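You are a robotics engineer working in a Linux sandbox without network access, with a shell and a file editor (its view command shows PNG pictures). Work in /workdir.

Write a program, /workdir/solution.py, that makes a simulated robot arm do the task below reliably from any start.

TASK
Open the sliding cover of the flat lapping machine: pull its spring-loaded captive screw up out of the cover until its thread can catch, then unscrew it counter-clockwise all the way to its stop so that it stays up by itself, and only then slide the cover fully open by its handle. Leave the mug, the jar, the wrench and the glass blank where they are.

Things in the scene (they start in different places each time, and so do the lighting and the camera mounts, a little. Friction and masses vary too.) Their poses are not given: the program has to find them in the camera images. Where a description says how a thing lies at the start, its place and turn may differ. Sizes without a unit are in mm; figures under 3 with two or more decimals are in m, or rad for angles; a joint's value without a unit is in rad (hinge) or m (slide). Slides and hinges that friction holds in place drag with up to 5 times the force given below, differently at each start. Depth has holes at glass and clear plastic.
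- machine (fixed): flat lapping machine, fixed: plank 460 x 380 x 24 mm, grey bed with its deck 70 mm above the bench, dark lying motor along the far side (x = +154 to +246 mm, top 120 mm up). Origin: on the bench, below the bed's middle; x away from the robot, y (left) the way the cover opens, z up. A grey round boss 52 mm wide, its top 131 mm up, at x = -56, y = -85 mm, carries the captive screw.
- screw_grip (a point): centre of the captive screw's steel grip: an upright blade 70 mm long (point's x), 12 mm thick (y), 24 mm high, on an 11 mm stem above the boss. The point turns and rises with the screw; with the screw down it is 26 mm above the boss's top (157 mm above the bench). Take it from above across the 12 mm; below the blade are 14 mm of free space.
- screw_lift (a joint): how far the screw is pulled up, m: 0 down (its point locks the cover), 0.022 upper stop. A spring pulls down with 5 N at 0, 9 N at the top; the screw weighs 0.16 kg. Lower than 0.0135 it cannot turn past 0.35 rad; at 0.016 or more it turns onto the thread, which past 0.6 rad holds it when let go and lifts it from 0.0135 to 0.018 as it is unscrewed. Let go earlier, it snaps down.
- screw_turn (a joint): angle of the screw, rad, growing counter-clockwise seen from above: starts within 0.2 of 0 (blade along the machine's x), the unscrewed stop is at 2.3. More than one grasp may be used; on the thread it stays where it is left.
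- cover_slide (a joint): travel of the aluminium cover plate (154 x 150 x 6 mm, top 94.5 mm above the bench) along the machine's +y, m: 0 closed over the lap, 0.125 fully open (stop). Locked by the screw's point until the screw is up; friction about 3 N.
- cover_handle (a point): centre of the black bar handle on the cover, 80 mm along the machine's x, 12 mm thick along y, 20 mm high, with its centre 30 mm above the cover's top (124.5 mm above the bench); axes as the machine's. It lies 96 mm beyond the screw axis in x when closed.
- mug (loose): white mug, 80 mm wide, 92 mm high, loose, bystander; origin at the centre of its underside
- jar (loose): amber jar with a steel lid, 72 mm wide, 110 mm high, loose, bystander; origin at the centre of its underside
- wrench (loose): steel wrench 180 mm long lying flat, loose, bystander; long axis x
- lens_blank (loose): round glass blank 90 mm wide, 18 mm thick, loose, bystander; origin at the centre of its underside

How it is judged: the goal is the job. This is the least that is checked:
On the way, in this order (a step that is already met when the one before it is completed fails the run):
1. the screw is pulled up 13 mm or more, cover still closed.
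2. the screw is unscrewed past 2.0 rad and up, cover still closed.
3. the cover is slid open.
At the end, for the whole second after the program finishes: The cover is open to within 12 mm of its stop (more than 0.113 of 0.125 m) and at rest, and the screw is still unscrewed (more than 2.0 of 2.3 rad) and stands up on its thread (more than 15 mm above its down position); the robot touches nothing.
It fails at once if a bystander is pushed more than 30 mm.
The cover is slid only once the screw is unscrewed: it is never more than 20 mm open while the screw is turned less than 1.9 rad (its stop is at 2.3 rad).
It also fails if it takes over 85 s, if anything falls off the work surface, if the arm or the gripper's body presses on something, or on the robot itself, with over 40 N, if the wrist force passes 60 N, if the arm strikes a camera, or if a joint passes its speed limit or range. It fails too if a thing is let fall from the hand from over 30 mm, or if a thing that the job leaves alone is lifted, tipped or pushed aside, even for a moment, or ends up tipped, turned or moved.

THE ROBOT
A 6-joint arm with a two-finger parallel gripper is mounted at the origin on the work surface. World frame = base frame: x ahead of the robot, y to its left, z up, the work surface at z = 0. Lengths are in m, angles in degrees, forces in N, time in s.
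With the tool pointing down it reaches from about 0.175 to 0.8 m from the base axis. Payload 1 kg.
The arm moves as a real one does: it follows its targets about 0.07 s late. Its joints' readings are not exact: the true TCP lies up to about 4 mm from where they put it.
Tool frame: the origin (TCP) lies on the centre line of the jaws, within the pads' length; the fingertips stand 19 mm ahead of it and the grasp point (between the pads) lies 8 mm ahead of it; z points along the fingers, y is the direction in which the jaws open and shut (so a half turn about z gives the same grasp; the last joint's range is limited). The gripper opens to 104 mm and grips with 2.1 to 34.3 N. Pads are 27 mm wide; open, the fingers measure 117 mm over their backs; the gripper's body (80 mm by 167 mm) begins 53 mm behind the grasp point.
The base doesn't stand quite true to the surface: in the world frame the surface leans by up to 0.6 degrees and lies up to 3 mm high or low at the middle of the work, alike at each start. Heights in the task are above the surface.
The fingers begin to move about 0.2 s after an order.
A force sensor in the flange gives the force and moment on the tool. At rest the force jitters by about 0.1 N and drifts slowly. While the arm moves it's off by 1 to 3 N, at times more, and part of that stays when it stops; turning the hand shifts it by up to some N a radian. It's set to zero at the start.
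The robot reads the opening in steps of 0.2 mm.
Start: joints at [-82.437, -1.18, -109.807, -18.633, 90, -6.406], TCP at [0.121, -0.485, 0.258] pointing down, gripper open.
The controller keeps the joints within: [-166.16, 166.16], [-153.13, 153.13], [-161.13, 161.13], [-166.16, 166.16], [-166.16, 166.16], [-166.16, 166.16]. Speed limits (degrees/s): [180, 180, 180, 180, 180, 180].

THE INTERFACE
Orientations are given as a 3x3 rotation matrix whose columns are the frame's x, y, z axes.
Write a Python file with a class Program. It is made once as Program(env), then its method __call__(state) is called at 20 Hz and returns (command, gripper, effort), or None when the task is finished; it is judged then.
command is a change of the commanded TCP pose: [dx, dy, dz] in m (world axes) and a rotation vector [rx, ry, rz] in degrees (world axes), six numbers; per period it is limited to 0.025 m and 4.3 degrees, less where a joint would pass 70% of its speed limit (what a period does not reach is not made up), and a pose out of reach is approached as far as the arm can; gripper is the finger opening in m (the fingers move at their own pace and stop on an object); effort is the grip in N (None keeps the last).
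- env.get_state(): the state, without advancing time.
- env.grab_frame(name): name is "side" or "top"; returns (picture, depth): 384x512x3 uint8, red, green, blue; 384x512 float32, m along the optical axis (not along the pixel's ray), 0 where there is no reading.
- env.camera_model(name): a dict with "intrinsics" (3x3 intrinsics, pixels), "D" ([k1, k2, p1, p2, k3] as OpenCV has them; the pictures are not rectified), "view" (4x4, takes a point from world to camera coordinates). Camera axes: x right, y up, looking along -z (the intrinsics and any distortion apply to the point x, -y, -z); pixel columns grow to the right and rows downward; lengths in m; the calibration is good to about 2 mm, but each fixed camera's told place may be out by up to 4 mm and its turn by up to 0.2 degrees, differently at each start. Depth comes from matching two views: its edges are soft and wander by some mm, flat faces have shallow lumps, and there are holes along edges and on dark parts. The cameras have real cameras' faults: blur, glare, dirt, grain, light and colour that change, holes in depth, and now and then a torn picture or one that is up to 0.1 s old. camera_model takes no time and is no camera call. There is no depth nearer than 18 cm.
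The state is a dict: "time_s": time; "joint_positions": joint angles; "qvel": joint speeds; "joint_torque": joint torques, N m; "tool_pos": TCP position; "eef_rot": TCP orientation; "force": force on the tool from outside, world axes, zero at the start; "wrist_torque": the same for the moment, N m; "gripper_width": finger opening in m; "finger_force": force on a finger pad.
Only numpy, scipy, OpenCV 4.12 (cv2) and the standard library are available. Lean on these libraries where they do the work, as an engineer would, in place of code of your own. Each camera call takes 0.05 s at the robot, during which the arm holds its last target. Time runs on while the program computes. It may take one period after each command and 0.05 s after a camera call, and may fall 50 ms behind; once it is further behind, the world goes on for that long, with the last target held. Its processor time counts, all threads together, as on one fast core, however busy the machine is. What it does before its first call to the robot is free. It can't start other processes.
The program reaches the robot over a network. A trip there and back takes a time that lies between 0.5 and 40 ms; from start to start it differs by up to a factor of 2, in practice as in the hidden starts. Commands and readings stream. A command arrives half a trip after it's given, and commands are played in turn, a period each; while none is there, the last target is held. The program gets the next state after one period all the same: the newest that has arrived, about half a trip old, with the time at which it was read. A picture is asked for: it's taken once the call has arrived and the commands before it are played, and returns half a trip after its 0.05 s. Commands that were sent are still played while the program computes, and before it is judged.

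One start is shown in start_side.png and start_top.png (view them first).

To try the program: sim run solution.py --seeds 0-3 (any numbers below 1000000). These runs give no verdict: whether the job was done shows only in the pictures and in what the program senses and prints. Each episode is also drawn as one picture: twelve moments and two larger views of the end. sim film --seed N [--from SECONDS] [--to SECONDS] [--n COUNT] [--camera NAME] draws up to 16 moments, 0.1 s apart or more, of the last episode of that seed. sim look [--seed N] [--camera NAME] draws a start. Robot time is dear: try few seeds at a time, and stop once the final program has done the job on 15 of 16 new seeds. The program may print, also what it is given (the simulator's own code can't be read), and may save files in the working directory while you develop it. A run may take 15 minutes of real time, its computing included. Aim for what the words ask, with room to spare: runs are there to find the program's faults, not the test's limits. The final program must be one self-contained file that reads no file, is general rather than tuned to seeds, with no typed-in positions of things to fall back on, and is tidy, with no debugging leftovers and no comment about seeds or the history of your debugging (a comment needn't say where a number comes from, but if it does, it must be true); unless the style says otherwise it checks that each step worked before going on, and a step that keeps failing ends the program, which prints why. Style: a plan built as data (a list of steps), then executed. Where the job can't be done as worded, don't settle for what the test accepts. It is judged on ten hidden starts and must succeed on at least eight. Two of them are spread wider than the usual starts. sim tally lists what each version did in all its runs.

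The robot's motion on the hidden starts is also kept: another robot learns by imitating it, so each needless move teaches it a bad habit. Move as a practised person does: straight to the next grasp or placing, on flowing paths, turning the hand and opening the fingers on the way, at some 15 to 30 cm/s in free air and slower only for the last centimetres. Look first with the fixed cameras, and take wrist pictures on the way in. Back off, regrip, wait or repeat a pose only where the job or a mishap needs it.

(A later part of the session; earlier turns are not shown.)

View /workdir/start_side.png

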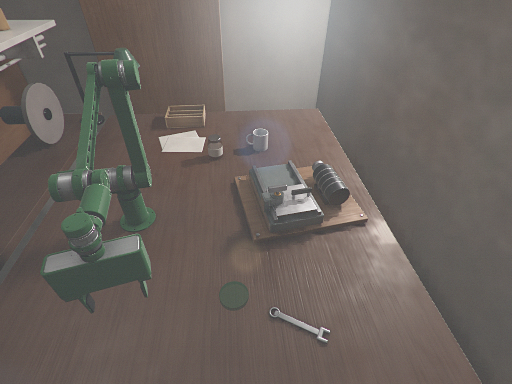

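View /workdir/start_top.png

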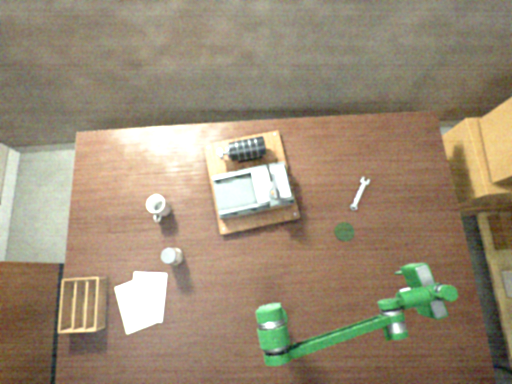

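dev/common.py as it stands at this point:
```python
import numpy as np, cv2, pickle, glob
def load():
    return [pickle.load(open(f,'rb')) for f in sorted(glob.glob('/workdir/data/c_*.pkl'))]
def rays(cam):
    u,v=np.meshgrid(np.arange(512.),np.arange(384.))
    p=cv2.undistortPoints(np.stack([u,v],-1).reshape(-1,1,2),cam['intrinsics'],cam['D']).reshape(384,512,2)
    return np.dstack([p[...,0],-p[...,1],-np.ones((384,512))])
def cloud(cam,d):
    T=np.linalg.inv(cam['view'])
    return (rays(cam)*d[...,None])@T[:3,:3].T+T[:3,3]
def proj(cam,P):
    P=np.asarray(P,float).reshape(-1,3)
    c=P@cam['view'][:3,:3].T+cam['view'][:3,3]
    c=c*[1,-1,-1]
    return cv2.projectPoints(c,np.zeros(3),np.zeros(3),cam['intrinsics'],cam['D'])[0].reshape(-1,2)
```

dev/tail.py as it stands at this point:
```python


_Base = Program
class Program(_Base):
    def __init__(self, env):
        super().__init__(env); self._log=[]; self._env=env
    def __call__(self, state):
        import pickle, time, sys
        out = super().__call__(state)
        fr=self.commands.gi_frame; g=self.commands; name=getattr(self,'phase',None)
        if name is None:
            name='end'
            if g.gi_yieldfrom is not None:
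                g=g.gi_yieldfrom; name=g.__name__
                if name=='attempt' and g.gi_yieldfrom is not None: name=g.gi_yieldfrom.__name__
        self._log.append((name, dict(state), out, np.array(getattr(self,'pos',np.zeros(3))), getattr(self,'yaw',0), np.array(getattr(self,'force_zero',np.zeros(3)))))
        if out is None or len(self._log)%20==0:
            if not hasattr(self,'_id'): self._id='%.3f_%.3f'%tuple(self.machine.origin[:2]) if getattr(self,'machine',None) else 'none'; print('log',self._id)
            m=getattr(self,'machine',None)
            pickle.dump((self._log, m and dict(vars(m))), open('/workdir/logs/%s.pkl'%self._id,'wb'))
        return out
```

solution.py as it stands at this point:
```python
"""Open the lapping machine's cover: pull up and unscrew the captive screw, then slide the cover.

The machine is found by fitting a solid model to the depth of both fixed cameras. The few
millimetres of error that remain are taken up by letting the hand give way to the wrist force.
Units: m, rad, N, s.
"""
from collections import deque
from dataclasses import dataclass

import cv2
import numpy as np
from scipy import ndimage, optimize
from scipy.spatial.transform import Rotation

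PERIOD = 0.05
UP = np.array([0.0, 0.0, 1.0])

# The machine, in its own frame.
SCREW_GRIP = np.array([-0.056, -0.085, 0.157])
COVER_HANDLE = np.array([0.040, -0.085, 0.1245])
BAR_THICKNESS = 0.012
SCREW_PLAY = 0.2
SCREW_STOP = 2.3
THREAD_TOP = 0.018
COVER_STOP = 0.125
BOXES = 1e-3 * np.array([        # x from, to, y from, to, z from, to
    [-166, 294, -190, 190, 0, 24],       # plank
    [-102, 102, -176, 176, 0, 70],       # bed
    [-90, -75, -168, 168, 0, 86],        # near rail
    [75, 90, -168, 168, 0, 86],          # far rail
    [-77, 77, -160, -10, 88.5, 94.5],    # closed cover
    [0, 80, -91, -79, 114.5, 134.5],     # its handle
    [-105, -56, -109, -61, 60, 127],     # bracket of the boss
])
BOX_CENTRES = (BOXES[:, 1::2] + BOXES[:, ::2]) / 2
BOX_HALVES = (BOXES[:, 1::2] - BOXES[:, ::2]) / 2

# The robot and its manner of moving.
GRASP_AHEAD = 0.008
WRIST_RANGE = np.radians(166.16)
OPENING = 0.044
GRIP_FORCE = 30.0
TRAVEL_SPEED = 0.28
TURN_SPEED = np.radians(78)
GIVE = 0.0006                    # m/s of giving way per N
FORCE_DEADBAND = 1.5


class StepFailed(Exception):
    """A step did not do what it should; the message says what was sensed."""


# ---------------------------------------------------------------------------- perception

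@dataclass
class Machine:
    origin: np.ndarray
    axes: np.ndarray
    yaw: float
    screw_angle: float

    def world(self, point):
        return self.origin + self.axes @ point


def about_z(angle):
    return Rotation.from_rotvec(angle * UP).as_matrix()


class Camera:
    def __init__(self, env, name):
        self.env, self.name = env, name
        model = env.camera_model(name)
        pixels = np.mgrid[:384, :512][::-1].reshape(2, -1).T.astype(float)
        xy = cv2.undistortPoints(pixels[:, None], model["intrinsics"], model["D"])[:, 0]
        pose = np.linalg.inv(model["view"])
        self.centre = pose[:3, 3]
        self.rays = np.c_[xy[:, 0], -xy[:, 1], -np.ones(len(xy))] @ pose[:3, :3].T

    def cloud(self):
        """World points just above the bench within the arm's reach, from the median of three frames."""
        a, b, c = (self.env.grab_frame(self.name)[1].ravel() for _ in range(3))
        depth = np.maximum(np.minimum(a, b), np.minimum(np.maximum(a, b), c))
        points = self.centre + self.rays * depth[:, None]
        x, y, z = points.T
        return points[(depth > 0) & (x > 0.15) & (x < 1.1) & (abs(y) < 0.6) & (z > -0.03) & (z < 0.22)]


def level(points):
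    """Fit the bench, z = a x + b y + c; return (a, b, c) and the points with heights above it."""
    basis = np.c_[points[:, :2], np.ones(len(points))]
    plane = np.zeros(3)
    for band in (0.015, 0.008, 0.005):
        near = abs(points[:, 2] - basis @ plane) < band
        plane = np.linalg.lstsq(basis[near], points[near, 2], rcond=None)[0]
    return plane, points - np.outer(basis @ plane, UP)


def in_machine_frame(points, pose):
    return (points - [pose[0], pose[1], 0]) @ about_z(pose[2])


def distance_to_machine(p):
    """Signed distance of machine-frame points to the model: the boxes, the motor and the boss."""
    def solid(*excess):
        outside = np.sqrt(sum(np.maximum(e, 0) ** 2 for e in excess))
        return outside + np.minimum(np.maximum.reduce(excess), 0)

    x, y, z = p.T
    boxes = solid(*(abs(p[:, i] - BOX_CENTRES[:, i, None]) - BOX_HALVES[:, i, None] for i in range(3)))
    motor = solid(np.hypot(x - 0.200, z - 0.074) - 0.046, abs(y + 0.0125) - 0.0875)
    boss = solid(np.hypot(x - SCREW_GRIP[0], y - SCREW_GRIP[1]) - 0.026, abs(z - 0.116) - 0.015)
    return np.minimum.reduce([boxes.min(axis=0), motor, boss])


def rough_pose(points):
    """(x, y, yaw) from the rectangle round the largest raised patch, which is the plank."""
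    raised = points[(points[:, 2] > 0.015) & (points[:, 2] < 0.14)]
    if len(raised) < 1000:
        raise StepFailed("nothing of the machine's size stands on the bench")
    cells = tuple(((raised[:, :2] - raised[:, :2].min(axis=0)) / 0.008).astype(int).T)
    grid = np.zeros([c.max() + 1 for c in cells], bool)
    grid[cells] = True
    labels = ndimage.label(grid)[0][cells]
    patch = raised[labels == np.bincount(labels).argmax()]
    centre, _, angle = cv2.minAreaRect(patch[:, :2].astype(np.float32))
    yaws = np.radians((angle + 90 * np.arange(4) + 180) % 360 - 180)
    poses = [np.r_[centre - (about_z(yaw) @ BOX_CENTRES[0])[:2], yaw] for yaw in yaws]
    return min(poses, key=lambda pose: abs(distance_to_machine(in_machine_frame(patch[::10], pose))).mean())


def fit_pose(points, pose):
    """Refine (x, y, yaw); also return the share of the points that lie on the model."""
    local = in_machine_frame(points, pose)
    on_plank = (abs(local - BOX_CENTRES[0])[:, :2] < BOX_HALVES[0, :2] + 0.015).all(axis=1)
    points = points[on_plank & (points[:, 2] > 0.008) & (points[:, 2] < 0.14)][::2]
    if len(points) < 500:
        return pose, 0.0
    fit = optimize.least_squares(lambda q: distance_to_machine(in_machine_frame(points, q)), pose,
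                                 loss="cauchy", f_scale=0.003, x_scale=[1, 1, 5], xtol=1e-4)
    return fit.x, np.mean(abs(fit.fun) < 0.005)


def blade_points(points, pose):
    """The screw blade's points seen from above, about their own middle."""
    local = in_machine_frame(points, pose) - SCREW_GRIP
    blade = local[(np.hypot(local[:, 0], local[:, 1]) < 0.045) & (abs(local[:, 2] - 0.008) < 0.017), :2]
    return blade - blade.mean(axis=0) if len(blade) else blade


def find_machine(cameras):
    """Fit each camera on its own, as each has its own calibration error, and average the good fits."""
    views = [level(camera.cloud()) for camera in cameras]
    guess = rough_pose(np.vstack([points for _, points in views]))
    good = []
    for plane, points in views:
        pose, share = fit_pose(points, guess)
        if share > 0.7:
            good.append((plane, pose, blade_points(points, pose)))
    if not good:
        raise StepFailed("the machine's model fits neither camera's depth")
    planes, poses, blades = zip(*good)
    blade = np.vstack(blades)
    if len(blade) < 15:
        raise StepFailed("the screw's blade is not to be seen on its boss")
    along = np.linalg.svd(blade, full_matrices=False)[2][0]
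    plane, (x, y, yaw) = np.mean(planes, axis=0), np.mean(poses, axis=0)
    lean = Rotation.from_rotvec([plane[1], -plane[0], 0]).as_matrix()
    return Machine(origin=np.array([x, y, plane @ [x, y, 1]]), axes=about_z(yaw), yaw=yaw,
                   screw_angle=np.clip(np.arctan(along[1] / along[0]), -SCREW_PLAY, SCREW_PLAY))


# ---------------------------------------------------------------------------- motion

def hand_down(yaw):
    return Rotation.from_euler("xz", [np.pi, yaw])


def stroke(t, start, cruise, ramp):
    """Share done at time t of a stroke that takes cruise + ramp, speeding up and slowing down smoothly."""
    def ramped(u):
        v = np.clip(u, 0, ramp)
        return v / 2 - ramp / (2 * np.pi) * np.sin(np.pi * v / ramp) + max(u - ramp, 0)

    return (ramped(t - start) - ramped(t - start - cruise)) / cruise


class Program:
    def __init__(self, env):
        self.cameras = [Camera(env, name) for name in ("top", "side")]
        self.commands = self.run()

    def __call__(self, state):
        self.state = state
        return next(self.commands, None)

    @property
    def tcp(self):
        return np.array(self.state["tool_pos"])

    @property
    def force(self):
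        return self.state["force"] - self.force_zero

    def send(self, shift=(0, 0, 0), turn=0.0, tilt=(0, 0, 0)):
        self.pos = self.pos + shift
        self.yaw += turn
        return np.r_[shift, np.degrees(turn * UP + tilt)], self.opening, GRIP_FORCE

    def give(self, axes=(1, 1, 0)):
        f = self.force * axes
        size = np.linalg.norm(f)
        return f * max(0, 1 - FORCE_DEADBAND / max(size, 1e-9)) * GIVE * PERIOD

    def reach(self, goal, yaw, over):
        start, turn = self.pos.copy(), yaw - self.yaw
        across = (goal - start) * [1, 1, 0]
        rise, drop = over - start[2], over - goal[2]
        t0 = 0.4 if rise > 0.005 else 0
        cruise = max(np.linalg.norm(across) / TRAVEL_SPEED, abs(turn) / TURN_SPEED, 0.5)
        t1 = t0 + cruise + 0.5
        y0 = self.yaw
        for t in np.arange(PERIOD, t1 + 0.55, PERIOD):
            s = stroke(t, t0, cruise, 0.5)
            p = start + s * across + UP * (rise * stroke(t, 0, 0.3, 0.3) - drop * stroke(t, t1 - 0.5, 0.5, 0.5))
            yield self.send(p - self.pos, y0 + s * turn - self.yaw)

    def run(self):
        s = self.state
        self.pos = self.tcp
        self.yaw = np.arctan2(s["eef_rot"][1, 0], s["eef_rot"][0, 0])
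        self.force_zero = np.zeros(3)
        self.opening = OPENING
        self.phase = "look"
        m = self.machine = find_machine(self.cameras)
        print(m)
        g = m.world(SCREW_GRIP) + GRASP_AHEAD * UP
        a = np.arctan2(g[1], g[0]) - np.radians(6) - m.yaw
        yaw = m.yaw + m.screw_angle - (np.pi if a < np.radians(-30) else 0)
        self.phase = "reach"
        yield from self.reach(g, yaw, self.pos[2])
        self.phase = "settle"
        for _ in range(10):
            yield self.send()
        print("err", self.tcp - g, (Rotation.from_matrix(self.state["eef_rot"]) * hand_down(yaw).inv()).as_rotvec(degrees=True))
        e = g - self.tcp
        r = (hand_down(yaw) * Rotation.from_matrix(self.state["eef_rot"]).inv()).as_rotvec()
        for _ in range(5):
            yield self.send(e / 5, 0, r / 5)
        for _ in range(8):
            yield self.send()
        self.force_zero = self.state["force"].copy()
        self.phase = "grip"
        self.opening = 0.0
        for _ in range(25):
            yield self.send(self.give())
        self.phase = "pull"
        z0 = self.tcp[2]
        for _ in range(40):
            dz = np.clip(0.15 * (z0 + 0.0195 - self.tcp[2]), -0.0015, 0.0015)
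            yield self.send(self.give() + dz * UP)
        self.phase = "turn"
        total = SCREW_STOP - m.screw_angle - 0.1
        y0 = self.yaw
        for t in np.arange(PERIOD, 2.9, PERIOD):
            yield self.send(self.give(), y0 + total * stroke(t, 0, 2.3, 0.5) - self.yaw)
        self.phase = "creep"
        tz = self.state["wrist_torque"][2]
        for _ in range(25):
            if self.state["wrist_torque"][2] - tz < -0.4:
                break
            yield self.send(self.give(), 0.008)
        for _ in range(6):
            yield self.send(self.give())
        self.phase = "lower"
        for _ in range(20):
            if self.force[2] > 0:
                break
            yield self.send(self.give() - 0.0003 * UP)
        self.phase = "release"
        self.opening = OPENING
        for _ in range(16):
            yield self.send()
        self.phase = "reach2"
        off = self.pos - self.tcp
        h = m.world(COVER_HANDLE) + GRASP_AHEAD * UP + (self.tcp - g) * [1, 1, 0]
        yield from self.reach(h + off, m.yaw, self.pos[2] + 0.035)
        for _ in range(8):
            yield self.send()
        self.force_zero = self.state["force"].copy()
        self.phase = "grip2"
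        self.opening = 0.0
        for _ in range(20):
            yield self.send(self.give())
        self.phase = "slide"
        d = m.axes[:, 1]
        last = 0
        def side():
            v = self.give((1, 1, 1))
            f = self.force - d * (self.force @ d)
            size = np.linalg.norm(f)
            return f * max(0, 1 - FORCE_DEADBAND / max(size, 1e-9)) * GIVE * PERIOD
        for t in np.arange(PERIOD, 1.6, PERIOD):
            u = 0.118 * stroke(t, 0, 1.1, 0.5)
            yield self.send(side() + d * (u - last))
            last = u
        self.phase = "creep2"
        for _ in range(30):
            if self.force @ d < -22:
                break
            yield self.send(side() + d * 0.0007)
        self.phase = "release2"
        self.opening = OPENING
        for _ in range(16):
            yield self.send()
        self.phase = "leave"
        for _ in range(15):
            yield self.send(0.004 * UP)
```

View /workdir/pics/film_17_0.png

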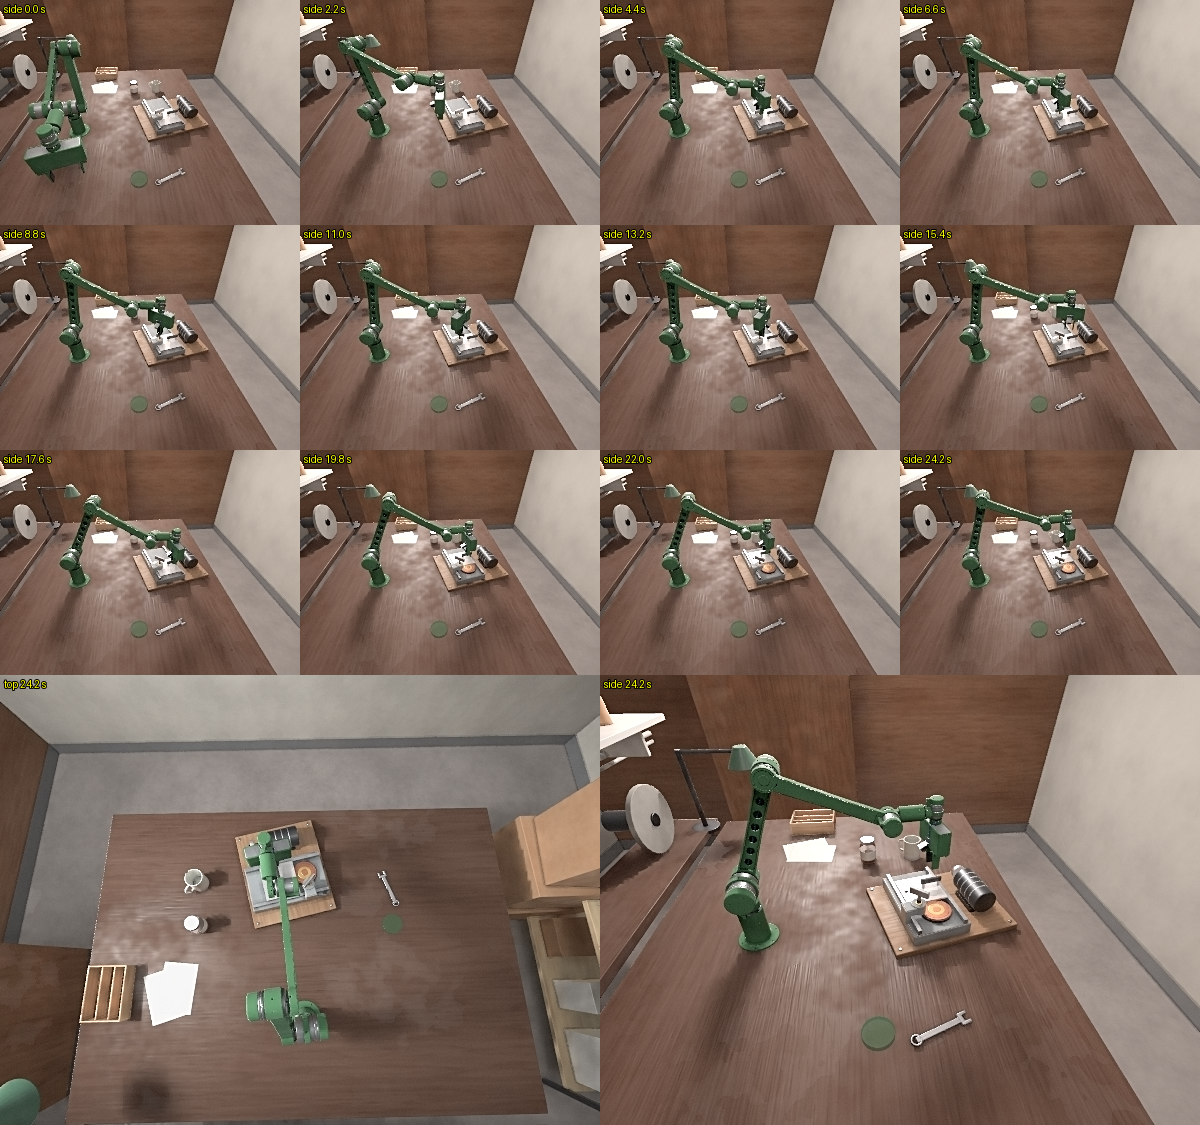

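```bash
cd /workdir; sim film --seed 0 --from 16 --to 19 --n 4 --camera side; sim film --seed 0 --from 16 --to 19 --n 4 --camera wrist; ls pics
```

```text
picture: /workdir/pics/part_0_0.png
agg.png
all.png
film_17_0.png
part_0_0.png
v0.png
v1.png
refused: cameras: side, top
```

View /workdir/pics/part_0_0.png

```bash
cd /workdir; python3 -c "
import cv2,numpy as np
a=cv2.imread('pics/film_17_0.png'); b=cv2.imread('pics/part_0_0.png'); print(b.shape)
cv2.imwrite('pics/z.png',np.hstack([cv2.resize(a[780:960,850:1030],None,fx=5,fy=5,interpolation=cv2.INTER_CUBIC),cv2.resize(a[810:990,200:380],None,fx=5,fy=5,interpolation=cv2.INTER_CUBIC)]))"
```

View /workdir/pics/z.png

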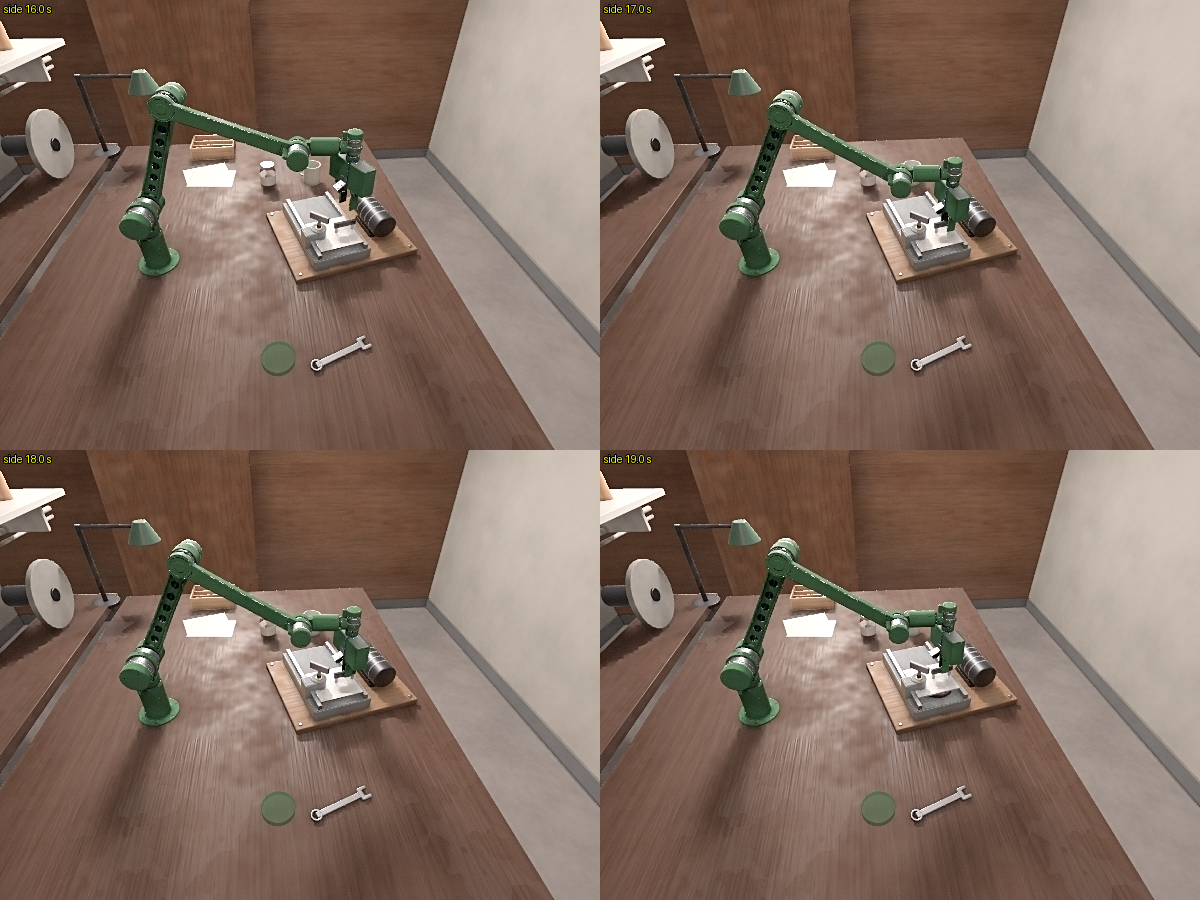

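```text
(900, 1200, 3)
```

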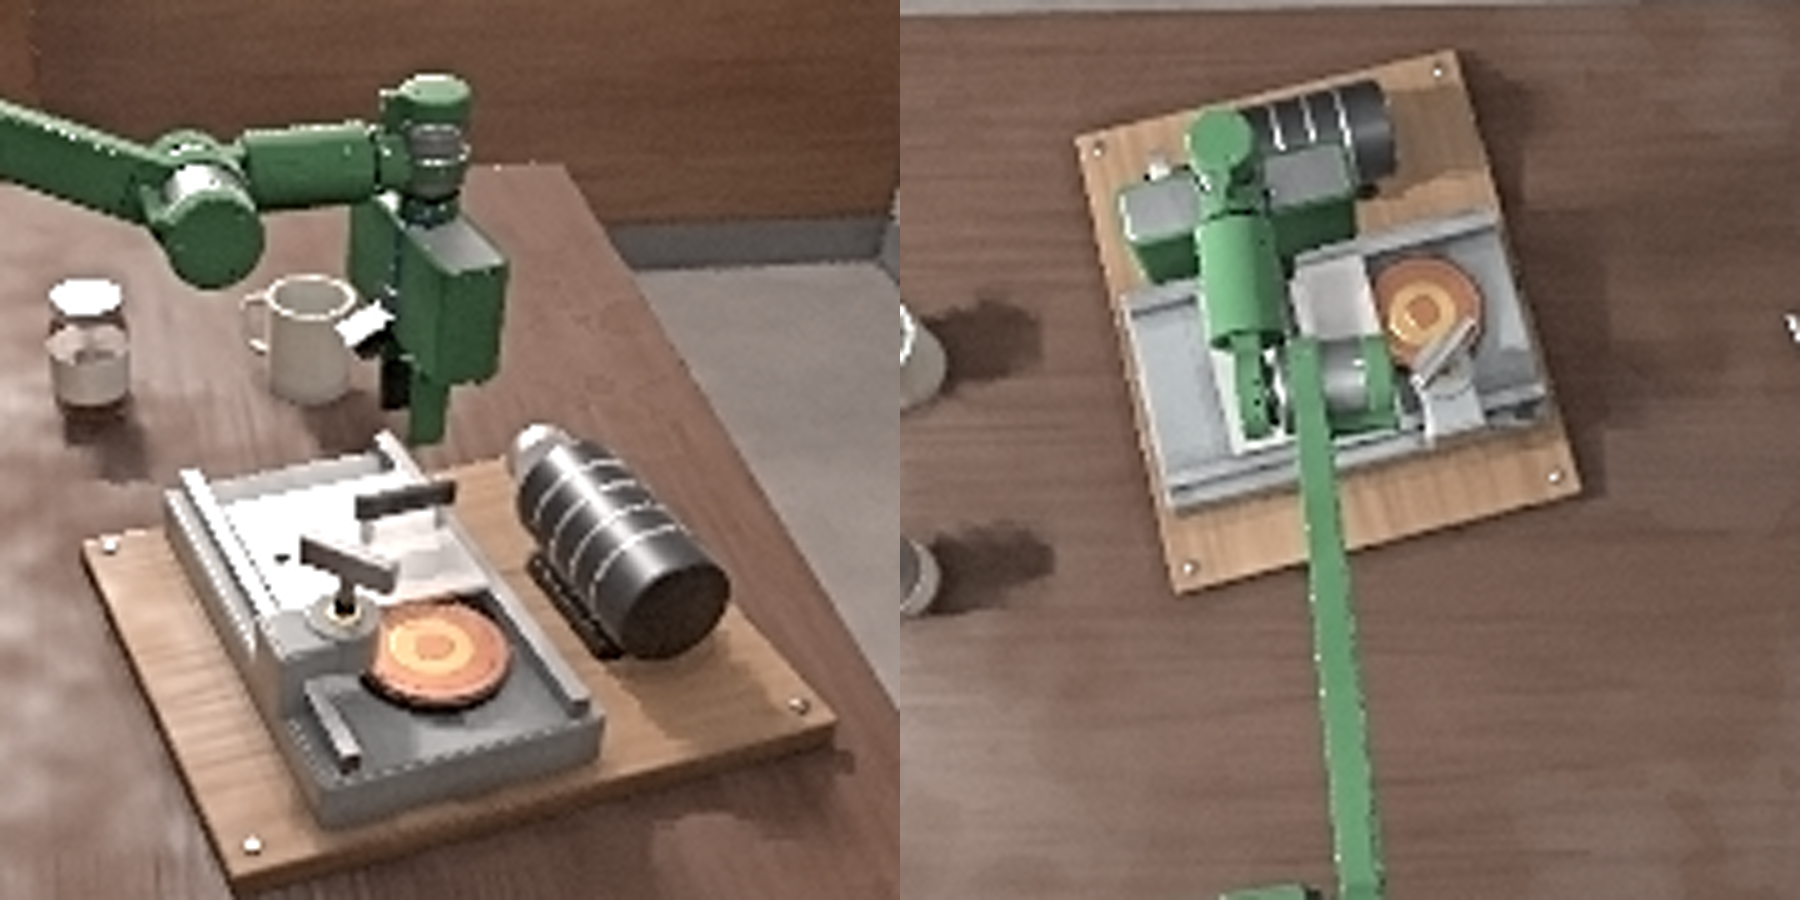

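```bash
cd /workdir; cat > solution.py <<'E'
"""Open the lapping machine's cover: pull up and unscrew the captive screw, then slide the cover.

The machine is found by fitting a solid model to the depth of both fixed cameras. The arm is
springy, so while it holds something its target follows the hand across the direction of work,
which takes up the few millimetres of error that remain. Both stops are found by feel.
Units: m, rad, N, s.
"""
from collections import Counter, deque
from dataclasses import dataclass

import cv2
import numpy as np
from scipy import ndimage, optimize
from scipy.spatial.transform import Rotation

PERIOD = 0.05
UP = np.array([0.0, 0.0, 1.0])
LEVEL = np.diag([1.0, 1.0, 0.0])
TRIES = 3

# The machine, in its own frame.
SCREW_GRIP = np.array([-0.056, -0.085, 0.157])
HANDLE_GRIP = np.array([0.050, -0.085, 0.126])   # past the handle's middle, to keep clear of the screw
BAR_THICKNESS = 0.012                            # of the screw's blade and of the handle
SCREW_RANGE = (-0.2, 2.3)
THREAD_ANGLES, THREAD_LIFTS = (0.6, 2.3), (0.0135, 0.018)
LIFT_TO_TURN, LIFT_HELD = 0.017, 0.020
COVER_STOP = 0.125
BOXES = 1e-3 * np.array([                        # x from, to, y from, to, z from, to
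    [-166, 294, -190, 190, 0, 24],               # plank
    [-102, 102, -176, 176, 0, 70],               # bed
    [-90, -75, -168, 168, 0, 86],                # near rail
    [75, 90, -168, 168, 0, 86],                  # far rail
    [-77, 77, -160, -10, 88.5, 94.5],            # closed cover
    [0, 80, -91, -79, 114.5, 134.5],             # its handle
    [-105, -56, -109, -61, 60, 127],             # bracket of the boss
])
BOX_CENTRES = (BOXES[:, 1::2] + BOXES[:, ::2]) / 2
BOX_HALVES = (BOXES[:, 1::2] - BOXES[:, ::2]) / 2

# The robot and its manner of moving.
START_TCP = np.array([0.121, -0.485, 0.258])     # the arm's first target; the reading sags from it
GRASP_AHEAD = 0.008
WRIST_RANGE = np.radians(166.16)
OPENING = 0.046
GRIP_FORCE = 32.0
CLEARANCE = 0.040                                # the hand travels this far above a grasp of the screw
TRAVEL_SPEED = 0.28
VERTICAL_SPEED = 0.16
SLIDE_SPEED, SLIDE_CREEP = 0.15, 0.025
TURN_SPEED, TURN_CREEP = np.radians([78, 10])


class StepFailed(Exception):
    """A step did not do what it should; the message says what was sensed."""


def about_z(angle):
    return Rotation.from_rotvec(angle * UP).as_matrix()


@dataclass
class Machine:
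    """What is known of the machine: its place, and the state of its screw and cover."""
    origin: np.ndarray
    yaw: float
    screw_angle: float
    cover_travel: float = 0.0

    @property
    def axes(self):
        return about_z(self.yaw)

    @property
    def screw_lift(self):
        """How high the screw stands when left alone."""
        return np.interp(self.screw_angle, THREAD_ANGLES, THREAD_LIFTS, left=0.0)

    def grasp(self, part):
        """TCP and yaw that take a part across its thickness, and the last joint's swing while it is worked."""
        if part == "screw":
            point, yaw = SCREW_GRIP + self.screw_lift * UP, self.yaw + self.screw_angle
            swing = self.screw_angle - SCREW_RANGE[1]
        else:
            point, yaw = HANDLE_GRIP + [0, self.cover_travel, 0], self.yaw
            swing = (COVER_STOP - self.cover_travel) / np.linalg.norm(self.origin)
        return self.origin + self.axes @ point + GRASP_AHEAD * UP, yaw, swing


# ---------------------------------------------------------------------------- perception

class Camera:
    def __init__(self, env, name):
        self.env, self.name = env, name
        model = env.camera_model(name)
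        pixels = np.mgrid[:384, :512][::-1].reshape(2, -1).T.astype(float)
        xy = cv2.undistortPoints(pixels[:, None], model["intrinsics"], model["D"])[:, 0]
        pose = np.linalg.inv(model["view"])
        self.centre = pose[:3, 3]
        self.rays = np.c_[xy[:, 0], -xy[:, 1], -np.ones(len(xy))] @ pose[:3, :3].T

    def cloud(self):
        """World points on and just above the bench ahead of the robot, from the median of three frames."""
        depth = np.median([self.env.grab_frame(self.name)[1].ravel() for _ in range(3)], axis=0)
        points = self.centre + self.rays * depth[:, None]
        x, y, z = points.T
        return points[(depth > 0) & (x > 0.15) & (x < 1.1) & (abs(y) < 0.6) & (z > -0.03) & (z < 0.21)]


def level(points):
    """Fit the bench, z = a x + b y + c; return (a, b, c) and the points with their heights above it."""
    basis = np.c_[points[:, :2], np.ones(len(points))]
    plane = np.zeros(3)
    for band in (0.015, 0.008, 0.005):
        near = abs(points[:, 2] - basis @ plane) < band
        plane = np.linalg.lstsq(basis[near], points[near, 2], rcond=None)[0]
    return plane, points - np.outer(basis @ plane, UP)


def in_machine_frame(points, pose):
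    x, y, yaw = pose
    return (points - [x, y, 0]) @ about_z(yaw)


def distance_to_machine(p):
    """Signed distance of machine-frame points to the model: the boxes, the motor and the boss."""
    def solid(*excess):
        outside = np.sqrt(sum(np.maximum(e, 0) ** 2 for e in excess))
        return outside + np.minimum(np.maximum.reduce(excess), 0)

    x, y, z = p.T
    boxes = solid(*(abs(p[:, i] - BOX_CENTRES[:, i, None]) - BOX_HALVES[:, i, None] for i in range(3)))
    motor = solid(np.hypot(x - 0.200, z - 0.074) - 0.046, abs(y + 0.0125) - 0.0875)
    boss = solid(np.hypot(x - SCREW_GRIP[0], y - SCREW_GRIP[1]) - 0.026, abs(z - 0.116) - 0.015)
    return np.minimum.reduce([boxes.min(axis=0), motor, boss])


def rough_poses(points):
    """Guesses at (x, y, yaw) from the rectangle round the largest raised patch, the likeliest first."""
    for floor, box in ((0.015, 0), (0.055, 1)):          # the plank; failing that, the bed alone
        raised = points[(points[:, 2] > floor) & (points[:, 2] < 0.14)]
        if len(raised) < 1000:
            continue
        cells = tuple(((raised[:, :2] - raised[:, :2].min(axis=0)) / 0.008).astype(int).T)
        grid = np.zeros([c.max() + 1 for c in cells], bool)
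        grid[cells] = True
        labels = ndimage.label(grid)[0][cells]
        patch = raised[labels == np.bincount(labels).argmax()]
        centre, _, angle = cv2.minAreaRect(patch[:, :2].astype(np.float32))
        yaws = np.radians((angle + 90 * np.arange(4) + 180) % 360 - 180)
        poses = [np.r_[centre - (about_z(yaw) @ BOX_CENTRES[box])[:2], yaw] for yaw in yaws]
        yield min(poses, key=lambda pose: abs(distance_to_machine(in_machine_frame(patch[::10], pose))).mean())


def fit_pose(points, pose):
    """Refine (x, y, yaw) against one camera's points; None if the model does not explain them."""
    local = in_machine_frame(points, pose)
    on_plank = (abs(local - BOX_CENTRES[0])[:, :2] < BOX_HALVES[0, :2] + 0.015).all(axis=1)
    points = points[on_plank & (points[:, 2] > 0.008) & (points[:, 2] < 0.14)][::2]
    if len(points) < 500:
        return None
    fit = optimize.least_squares(lambda q: distance_to_machine(in_machine_frame(points, q)), pose,
                                 loss="cauchy", f_scale=0.003, x_scale=[1, 1, 5], xtol=1e-4)
    return fit.x if np.mean(abs(fit.fun) < 0.005) > 0.75 else None


def blade_points(points, pose):
    """The screw blade's points seen from above, about their own middle."""
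    local = in_machine_frame(points, pose) - SCREW_GRIP
    blade = local[(np.hypot(local[:, 0], local[:, 1]) < 0.045) & (local[:, 2] > -0.009), :2]
    return blade - blade.mean(axis=0) if len(blade) else blade


def find_machine(cameras):
    """Fit each camera on its own, as each has its own calibration error, and average the good fits."""
    views = [level(camera.cloud()) for camera in cameras]
    for guess in rough_poses(np.vstack([points for _, points in views])):
        fits = [(plane, pose, blade_points(points, pose))
                for plane, points in views if (pose := fit_pose(points, guess)) is not None]
        if fits:
            break
    else:
        raise StepFailed("the machine's model fits neither camera's depth")
    planes, poses, blades = zip(*fits)
    blade = np.vstack(blades)
    if len(blade) < 15:
        raise StepFailed("the screw's blade is not to be seen on its boss")
    dx, dy = np.linalg.svd(blade, full_matrices=False)[2][0]
    lowest = np.mean(SCREW_RANGE) - np.pi / 2
    angle = lowest + (np.arctan2(dy, dx) - lowest) % np.pi
    x, y, yaw = np.mean(poses, axis=0)
    return Machine(np.array([x, y, np.mean(planes, axis=0) @ [x, y, 1]]), yaw, np.clip(angle, *SCREW_RANGE))


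# ---------------------------------------------------------------------------- motion

def ticks(seconds):
    """The time at the end of each period of a span."""
    return PERIOD * np.arange(1, np.ceil(seconds / PERIOD) + 1)


@dataclass
class Stroke:
    """A share that goes from 0 to 1 in cruise + ramp seconds, speeding up and slowing down smoothly."""
    start: float
    cruise: float
    ramp: float

    @property
    def end(self):
        return self.start + self.cruise + self.ramp

    def __call__(self, t):
        def ramped(u):
            v = np.clip(u, 0, self.ramp)
            return v / 2 - self.ramp / (2 * np.pi) * np.sin(np.pi * v / self.ramp) + max(u - self.ramp, 0)

        return (ramped(t - self.start) - ramped(t - self.start - self.cruise)) / self.cruise


def vertical_stroke(distance):
    return Stroke(0.0, max(distance / VERTICAL_SPEED, 0.3), 0.3)


class Robot:
    """The actions. Each is a generator of one command a period that raises StepFailed if it did not work."""

    def __init__(self, env):
        self.cameras = [Camera(env, name) for name in ("top", "side")]
        self.state = env.get_state()
        self.target = START_TCP.copy()
        self.yaw = np.arctan2(self.state["eef_rot"][1, 0], self.state["eef_rot"][0, 0])
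        self.opening = OPENING
        self.machine = None
        self.force_zero = self.torque_zero = None        # the readings just before the fingers closed
        self.gripped_at = self.gripped_lift = None       # the TCP and the screw's lift once they had

    @property
    def tcp(self):
        return self.state["tool_pos"]

    @property
    def force(self):
        return self.state["force"] - self.force_zero

    @property
    def lift(self):
        """The lift of the screw in the hand."""
        return self.gripped_lift + self.tcp[2] - self.gripped_at[2]

    def send(self, shift=0 * UP, turn=0.0):
        self.target = self.target + shift
        self.yaw += turn
        return np.r_[shift, 0, 0, np.degrees(turn)], self.opening, GRIP_FORCE

    def follow(self, directions=LEVEL, gain=0.25):
        """A shift of the target towards the hand, so that the arm does not strain against what guides it."""
        return gain * directions @ (self.tcp - self.target)

    def hold_screw_up(self):
        return self.follow() + np.clip(0.18 * (LIFT_HELD - self.lift), -0.003, 0.003) * UP

    def check_held(self):
        width = self.state["gripper_width"]
        if abs(width - BAR_THICKNESS) > 0.003:
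            raise StepFailed(f"the fingers are {1e3 * width:.1f} mm apart, not flat on a 12 mm bar")

    def turn_to(self, goal, yaw, swing):
        """Of the turns that line the jaws up, the least that leaves the last joint room for the work."""
        bearing = np.arctan2(goal[1], goal[0]) - np.arctan2(self.tcp[1], self.tcp[0])
        unturned = np.radians(self.state["joint_positions"][5]) + bearing

        def merit(turn):
            room = WRIST_RANGE - max(abs(unturned - turn), abs(unturned - turn + swing))
            return min(room, np.radians(8)), -abs(turn)

        return max((yaw - self.yaw) % np.pi + np.pi * np.arange(-2, 2), key=merit)

    def look(self):
        self.machine = find_machine(self.cameras)
        yield self.send()

    def reach(self, part):
        """Rise if need be, cross while turning the hand, and come down round the part, in one movement."""
        goal, yaw, swing = self.machine.grasp(part)
        start, start_yaw, turn = self.target, self.yaw, self.turn_to(goal, yaw, swing)
        over = np.r_[goal[:2], self.machine.grasp("screw")[0][2] + CLEARANCE]
        rise, drop = max(over[2] - start[2], 0), over[2] - goal[2]
        across = over - start - rise * UP
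        up, down = vertical_stroke(rise), vertical_stroke(drop)
        cross = Stroke(up.cruise if rise > 0.01 else 0.0,
                       max(np.linalg.norm(across) / TRAVEL_SPEED, abs(turn) / TURN_SPEED, 0.5), 0.5)
        down.start = cross.end - down.ramp / 2 - down.cruise * (1 - 0.025 / drop)    # the last 25 mm are upright
        for t in ticks(down.end):
            if self.state["force"][2] > 15:
                raise StepFailed("the fingers came down on something")
            point = start + cross(t) * across + (up(t) * rise - down(t) * drop) * UP
            yield self.send(point - self.target, start_yaw + cross(t) * turn - self.yaw)

    def grip(self, part):
        """Close on the part, and correct the machine's place by where the jaws found it."""
        self.opening = 0.0
        for _ in ticks(1.5):
            if self.state["finger_force"] > 0.9 * GRIP_FORCE:
                break
            if self.state["gripper_width"] > OPENING - 0.002:
                self.force_zero, self.torque_zero = self.state["force"], self.state["wrist_torque"]
            yield self.send()
        self.check_held()
        self.gripped_at, self.gripped_lift = self.tcp, self.machine.screw_lift
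        jaws = LEVEL @ self.state["eef_rot"][:, 1]
        self.machine.origin += jaws * (jaws @ (self.tcp - self.machine.grasp(part)[0]))

    def pull_screw(self):
        for _ in ticks(4.0):
            self.check_held()
            if self.lift > LIFT_TO_TURN:
                return
            if self.force[2] < -30:
                break
            yield self.send(self.hold_screw_up())
        raise StepFailed(f"the screw came up only {1e3 * self.lift:.1f} mm")

    def unscrew(self):
        """Turn briskly, then creep over the last degrees until the moment rises at the stop."""
        speed, moments = 0.0, deque(maxlen=10)
        for _ in ticks(6.0):
            self.check_held()
            left = SCREW_RANGE[1] - self.machine.screw_angle
            moments.append(self.torque_zero[2] - self.state["wrist_torque"][2])
            if left < 0.08 and moments[-1] - min(moments) > 0.2:
                self.machine.screw_angle = SCREW_RANGE[1]
                return
            if moments[-1] > 0.8:
                raise StepFailed(f"the screw jammed {left:.2f} rad before its stop")
            if left < -0.15:
                break
            if np.radians(self.state["joint_positions"][5]) < 0.025 - WRIST_RANGE:
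                raise StepFailed("the wrist has run out of turn")
            braking = np.sqrt(2 * 2.5 * max(left - 0.03, 0))
            speed = min(speed + 3.0 * PERIOD, np.clip(braking, TURN_CREEP, TURN_SPEED))
            self.machine.screw_angle += speed * PERIOD
            yield self.send(self.hold_screw_up(), speed * PERIOD)
        raise StepFailed("the screw's stop was not felt")

    def seat_screw(self):
        """Ease the screw down until its thread, not the hand, carries the spring."""
        for _ in ticks(2.0):
            self.check_held()
            if self.lift < 0.0155:
                break
            if self.force[2] > -4:
                return
            yield self.send(self.follow() - 0.02 * PERIOD * UP)
        raise StepFailed("the thread does not carry the screw")

    def slide_cover(self):
        """Draw the cover along, slowing as it nears its stop, until it will go no further."""
        along, before = self.machine.axes[:, 1], self.machine.cover_travel
        sideways = np.eye(3) - np.outer(along, along)
        speed, travels = 0.0, deque(maxlen=5)
        for _ in ticks(6.0):
            self.check_held()
            self.machine.cover_travel = before + along @ (self.tcp - self.gripped_at)
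            travels.append(self.machine.cover_travel)
            left = COVER_STOP - travels[-1]
            if left < 0.007 and len(travels) == travels.maxlen and np.ptp(travels) < 0.001:
                return
            if along @ self.force < -35:
                raise StepFailed(f"the cover jammed {1e3 * left:.0f} mm before its stop")
            speed = min(speed + 0.5 * PERIOD, np.clip(3.0 * left, SLIDE_CREEP, SLIDE_SPEED))
            yield self.send(self.follow(sideways) + speed * PERIOD * along)
        raise StepFailed("the cover's stop was not felt")

    def let_go(self):
        """Open the fingers; the arm relaxes in the moment before they move."""
        self.opening = OPENING
        for t in ticks(1.5):
            if self.state["gripper_width"] > OPENING - 0.012:
                return
            yield self.send(self.follow(gain=0.45 if t < 0.22 else 0.0))
        raise StepFailed("the fingers did not open")

    def rise(self, distance):
        start, up = self.target, vertical_stroke(distance)
        for t in ticks(up.end):
            yield self.send(start + up(t) * distance * UP - self.target)

    def back_off(self):
        """After a mishap: open the hand and lift it until the cameras see under it."""
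        self.opening = OPENING
        for _ in ticks(0.5):
            yield self.send(self.follow())
        yield from self.rise(START_TCP[2] - self.target[2])


# ---------------------------------------------------------------------------- the plan

@dataclass(frozen=True)
class Step:
    name: str
    action: object
    args: tuple = ()
    retry_from: str = "find the machine"


PLAN = [
    Step("find the machine", Robot.look),
    Step("reach for the screw", Robot.reach, ("screw",)),
    Step("grip the screw", Robot.grip, ("screw",)),
    Step("pull the screw up", Robot.pull_screw),
    Step("unscrew it to its stop", Robot.unscrew),
    Step("rest it on its thread", Robot.seat_screw),
    Step("let go of the screw", Robot.let_go),
    Step("reach for the handle", Robot.reach, ("handle",), retry_from="reach for the handle"),
    Step("grip the handle", Robot.grip, ("handle",), retry_from="reach for the handle"),
    Step("slide the cover open", Robot.slide_cover, retry_from="reach for the handle"),
    Step("let go of the handle", Robot.let_go, retry_from="let go of the handle"),
    Step("lift the hand clear", Robot.rise, (0.06,), retry_from="lift the hand clear"),
]


def execute(plan, robot):
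    """Run the steps in turn. After a failure back off and resume where the step says, or give up."""
    names, failures, index = [step.name for step in plan], Counter(), 0
    while index < len(plan):
        step = plan[index]
        try:
            yield from step.action(robot, *step.args)
            index += 1
        except StepFailed as why:
            print(f"Could not {step.name}: {why}.")
            failures[step.name] += 1
            yield from robot.back_off()
            if failures[step.name] == TRIES:
                print(f"Giving up after {TRIES} tries.")
                return
            index = names.index(step.retry_from)
    print(f"The screw is up at its stop and the cover is open by {1e3 * robot.machine.cover_travel:.0f} mm.")


class Program:
    def __init__(self, env):
        self.robot = Robot(env)
        self.commands = execute(PLAN, self.robot)

    def __call__(self, state):
        self.robot.state = state
        return next(self.commands, None)
E
cat > dev/tail.py <<'E'


_Base = Program
class Program(_Base):
    def __init__(self, env):
        super().__init__(env); self._log=[]; self._env=env; self._m=None; self._done=0
    def __call__(self, state):
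        import pickle
        r=self.robot
        out = super().__call__(state) if not self._done else None
        g=self.commands.gi_yieldfrom; name=g.__name__ if g is not None else 'end'
        if self._m is None and r.machine is not None:
            self._m=dict(origin=r.machine.origin.copy(),yaw=r.machine.yaw,axes=r.machine.axes,screw_angle=r.machine.screw_angle)
            self._id='%.3f_%.3f'%tuple(r.machine.origin[:2]); print('log',self._id,'yaw %.1f screw %.1f'%tuple(np.degrees([r.machine.yaw,r.machine.screw_angle])))
        self._log.append((name, dict(state), out, r.target.copy(), r.yaw, np.zeros(3) if r.force_zero is None else r.force_zero.copy()))
        if out is None:
            self._done+=1
            if self._done<8: return np.zeros(6), r.opening, None
            self._m['fr']={n:[self._env.grab_frame(n) for _ in range(3)] for n in ('top','side')}
            self._m['cam']={n:self._env.camera_model(n) for n in ('top','side')}
            pickle.dump((self._log, self._m), open('/workdir/logs/%s.pkl'%self._id,'wb'))
        return out
E
cat > dev/off.py <<'E'
import sys; sys.path.insert(0,'/workdir')
from common import *
import solution as S, time
class Env:
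    def __init__(s,d): s.d=d; s.i={'top':0,'side':0}
    def camera_model(s,n): return s.d['cam'][n]
    def grab_frame(s,n): s.i[n]+=1; return s.d['fr'][n][(s.i[n]-1)%len(s.d['fr'][n])]
if __name__=='__main__':
  orig=S.rough_poses
  for d in load():
    e=Env(d); c=[S.Camera(e,n) for n in ('top','side')]
    S.rough_poses=orig
    t=time.process_time(); m=S.find_machine(c); t=time.process_time()-t
    S.rough_poses=lambda p:list(orig(p))[1:]
    m2=S.find_machine(c)
    print((m.grasp('screw')[0]*1e3).round(1),np.degrees([m.yaw,m.screw_angle]).round(1),round(t,2),'bed-only diff',((m2.origin-m.origin)*1e3).round(1))
E
cd dev; OMP_NUM_THREADS=1 python3 off.py; cd ..; rm logs/*; cat solution.py dev/tail.py > dev/logged.py; sim run dev/logged.py --seeds 0
```

```text
[553.2 -19.5 161.7] [-2.1 -2.6] 0.13 bed-only diff [-0.2 -0.1  0.1]
[549.5 -27.4 167.8] [12.8 10.9] 0.11 bed-only diff [-0.1 -0.   0.1]
[557.4  63.6 163.3] [-14.9   6.2] 0.12 bed-only diff [ 0.2  0.  -0.1]
[500.1   4.7 168.7] [-30.2   1.1] 0.13 bed-only diff [0.2 0.1 0. ]
[533.6  39.6 166.1] [17.4 -9.8] 0.15 bed-only diff [ 0.2 -0.  -0. ]
[498.2 -11.6 164.8] [-12.4  -9.3] 0.13 bed-only diff [0.1 0.1 0. ]
[ 566.5 -196.8  167.5] [ 3.8 14.4] 0.13 bed-only diff [ 0.1 -0.1 -0. ]
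[550.1  81.4 166.8] [ 3.3 -2.1] 0.12 bed-only diff [-0.1  0.3  0. ]
[535.1 -32.6 168.2] [15.1 10.7] 0.12 bed-only diff [-0.1  0.1 -0.1]
[ 498.4 -139.4  163.6] [13.   4.1] 0.12 bed-only diff [ 0.  -0.1  0. ]
[462.1 -22.3 168.9] [  5.4 -10.4] 0.13 bed-only diff [-0.2  0.2 -0. ]
[550.5 107.9 167. ] [-10.2  -4.8] 0.14 bed-only diff [ 0.  -0.2 -0.1]
[ 518.1 -145.2  168.3] [-14.1   2.6] 0.15 bed-only diff [-0.1  0.1 -0. ]
[486.7 -20.4 166.4] [15.2 -8.7] 0.14 bed-only diff [-0.  -0.4  0. ]
[ 499.1 -192.4  166.4] [23.5 -0.5] 0.15 bed-only diff [-0.1  0.2 -0. ]
[474.1  90.8 168.9] [-22.4   0.5] 0.13 bed-only diff [-0.3 -0.   0. ]
seed 0: ran (14.2 s)
  peaks (forces smoothed over 0.04 s; joint_speed as a share of its limit): {'wrist_N': 18.73, 'joint_speed': 0.43}
  printed:
    log 0.585_0.068 yaw 12.9 screw 9.3
    The screw is up at its stop and the cover is open by 126 mm.
seed 0 drawn, picture: /workdir/pics/film_18_0.png
1 run
```

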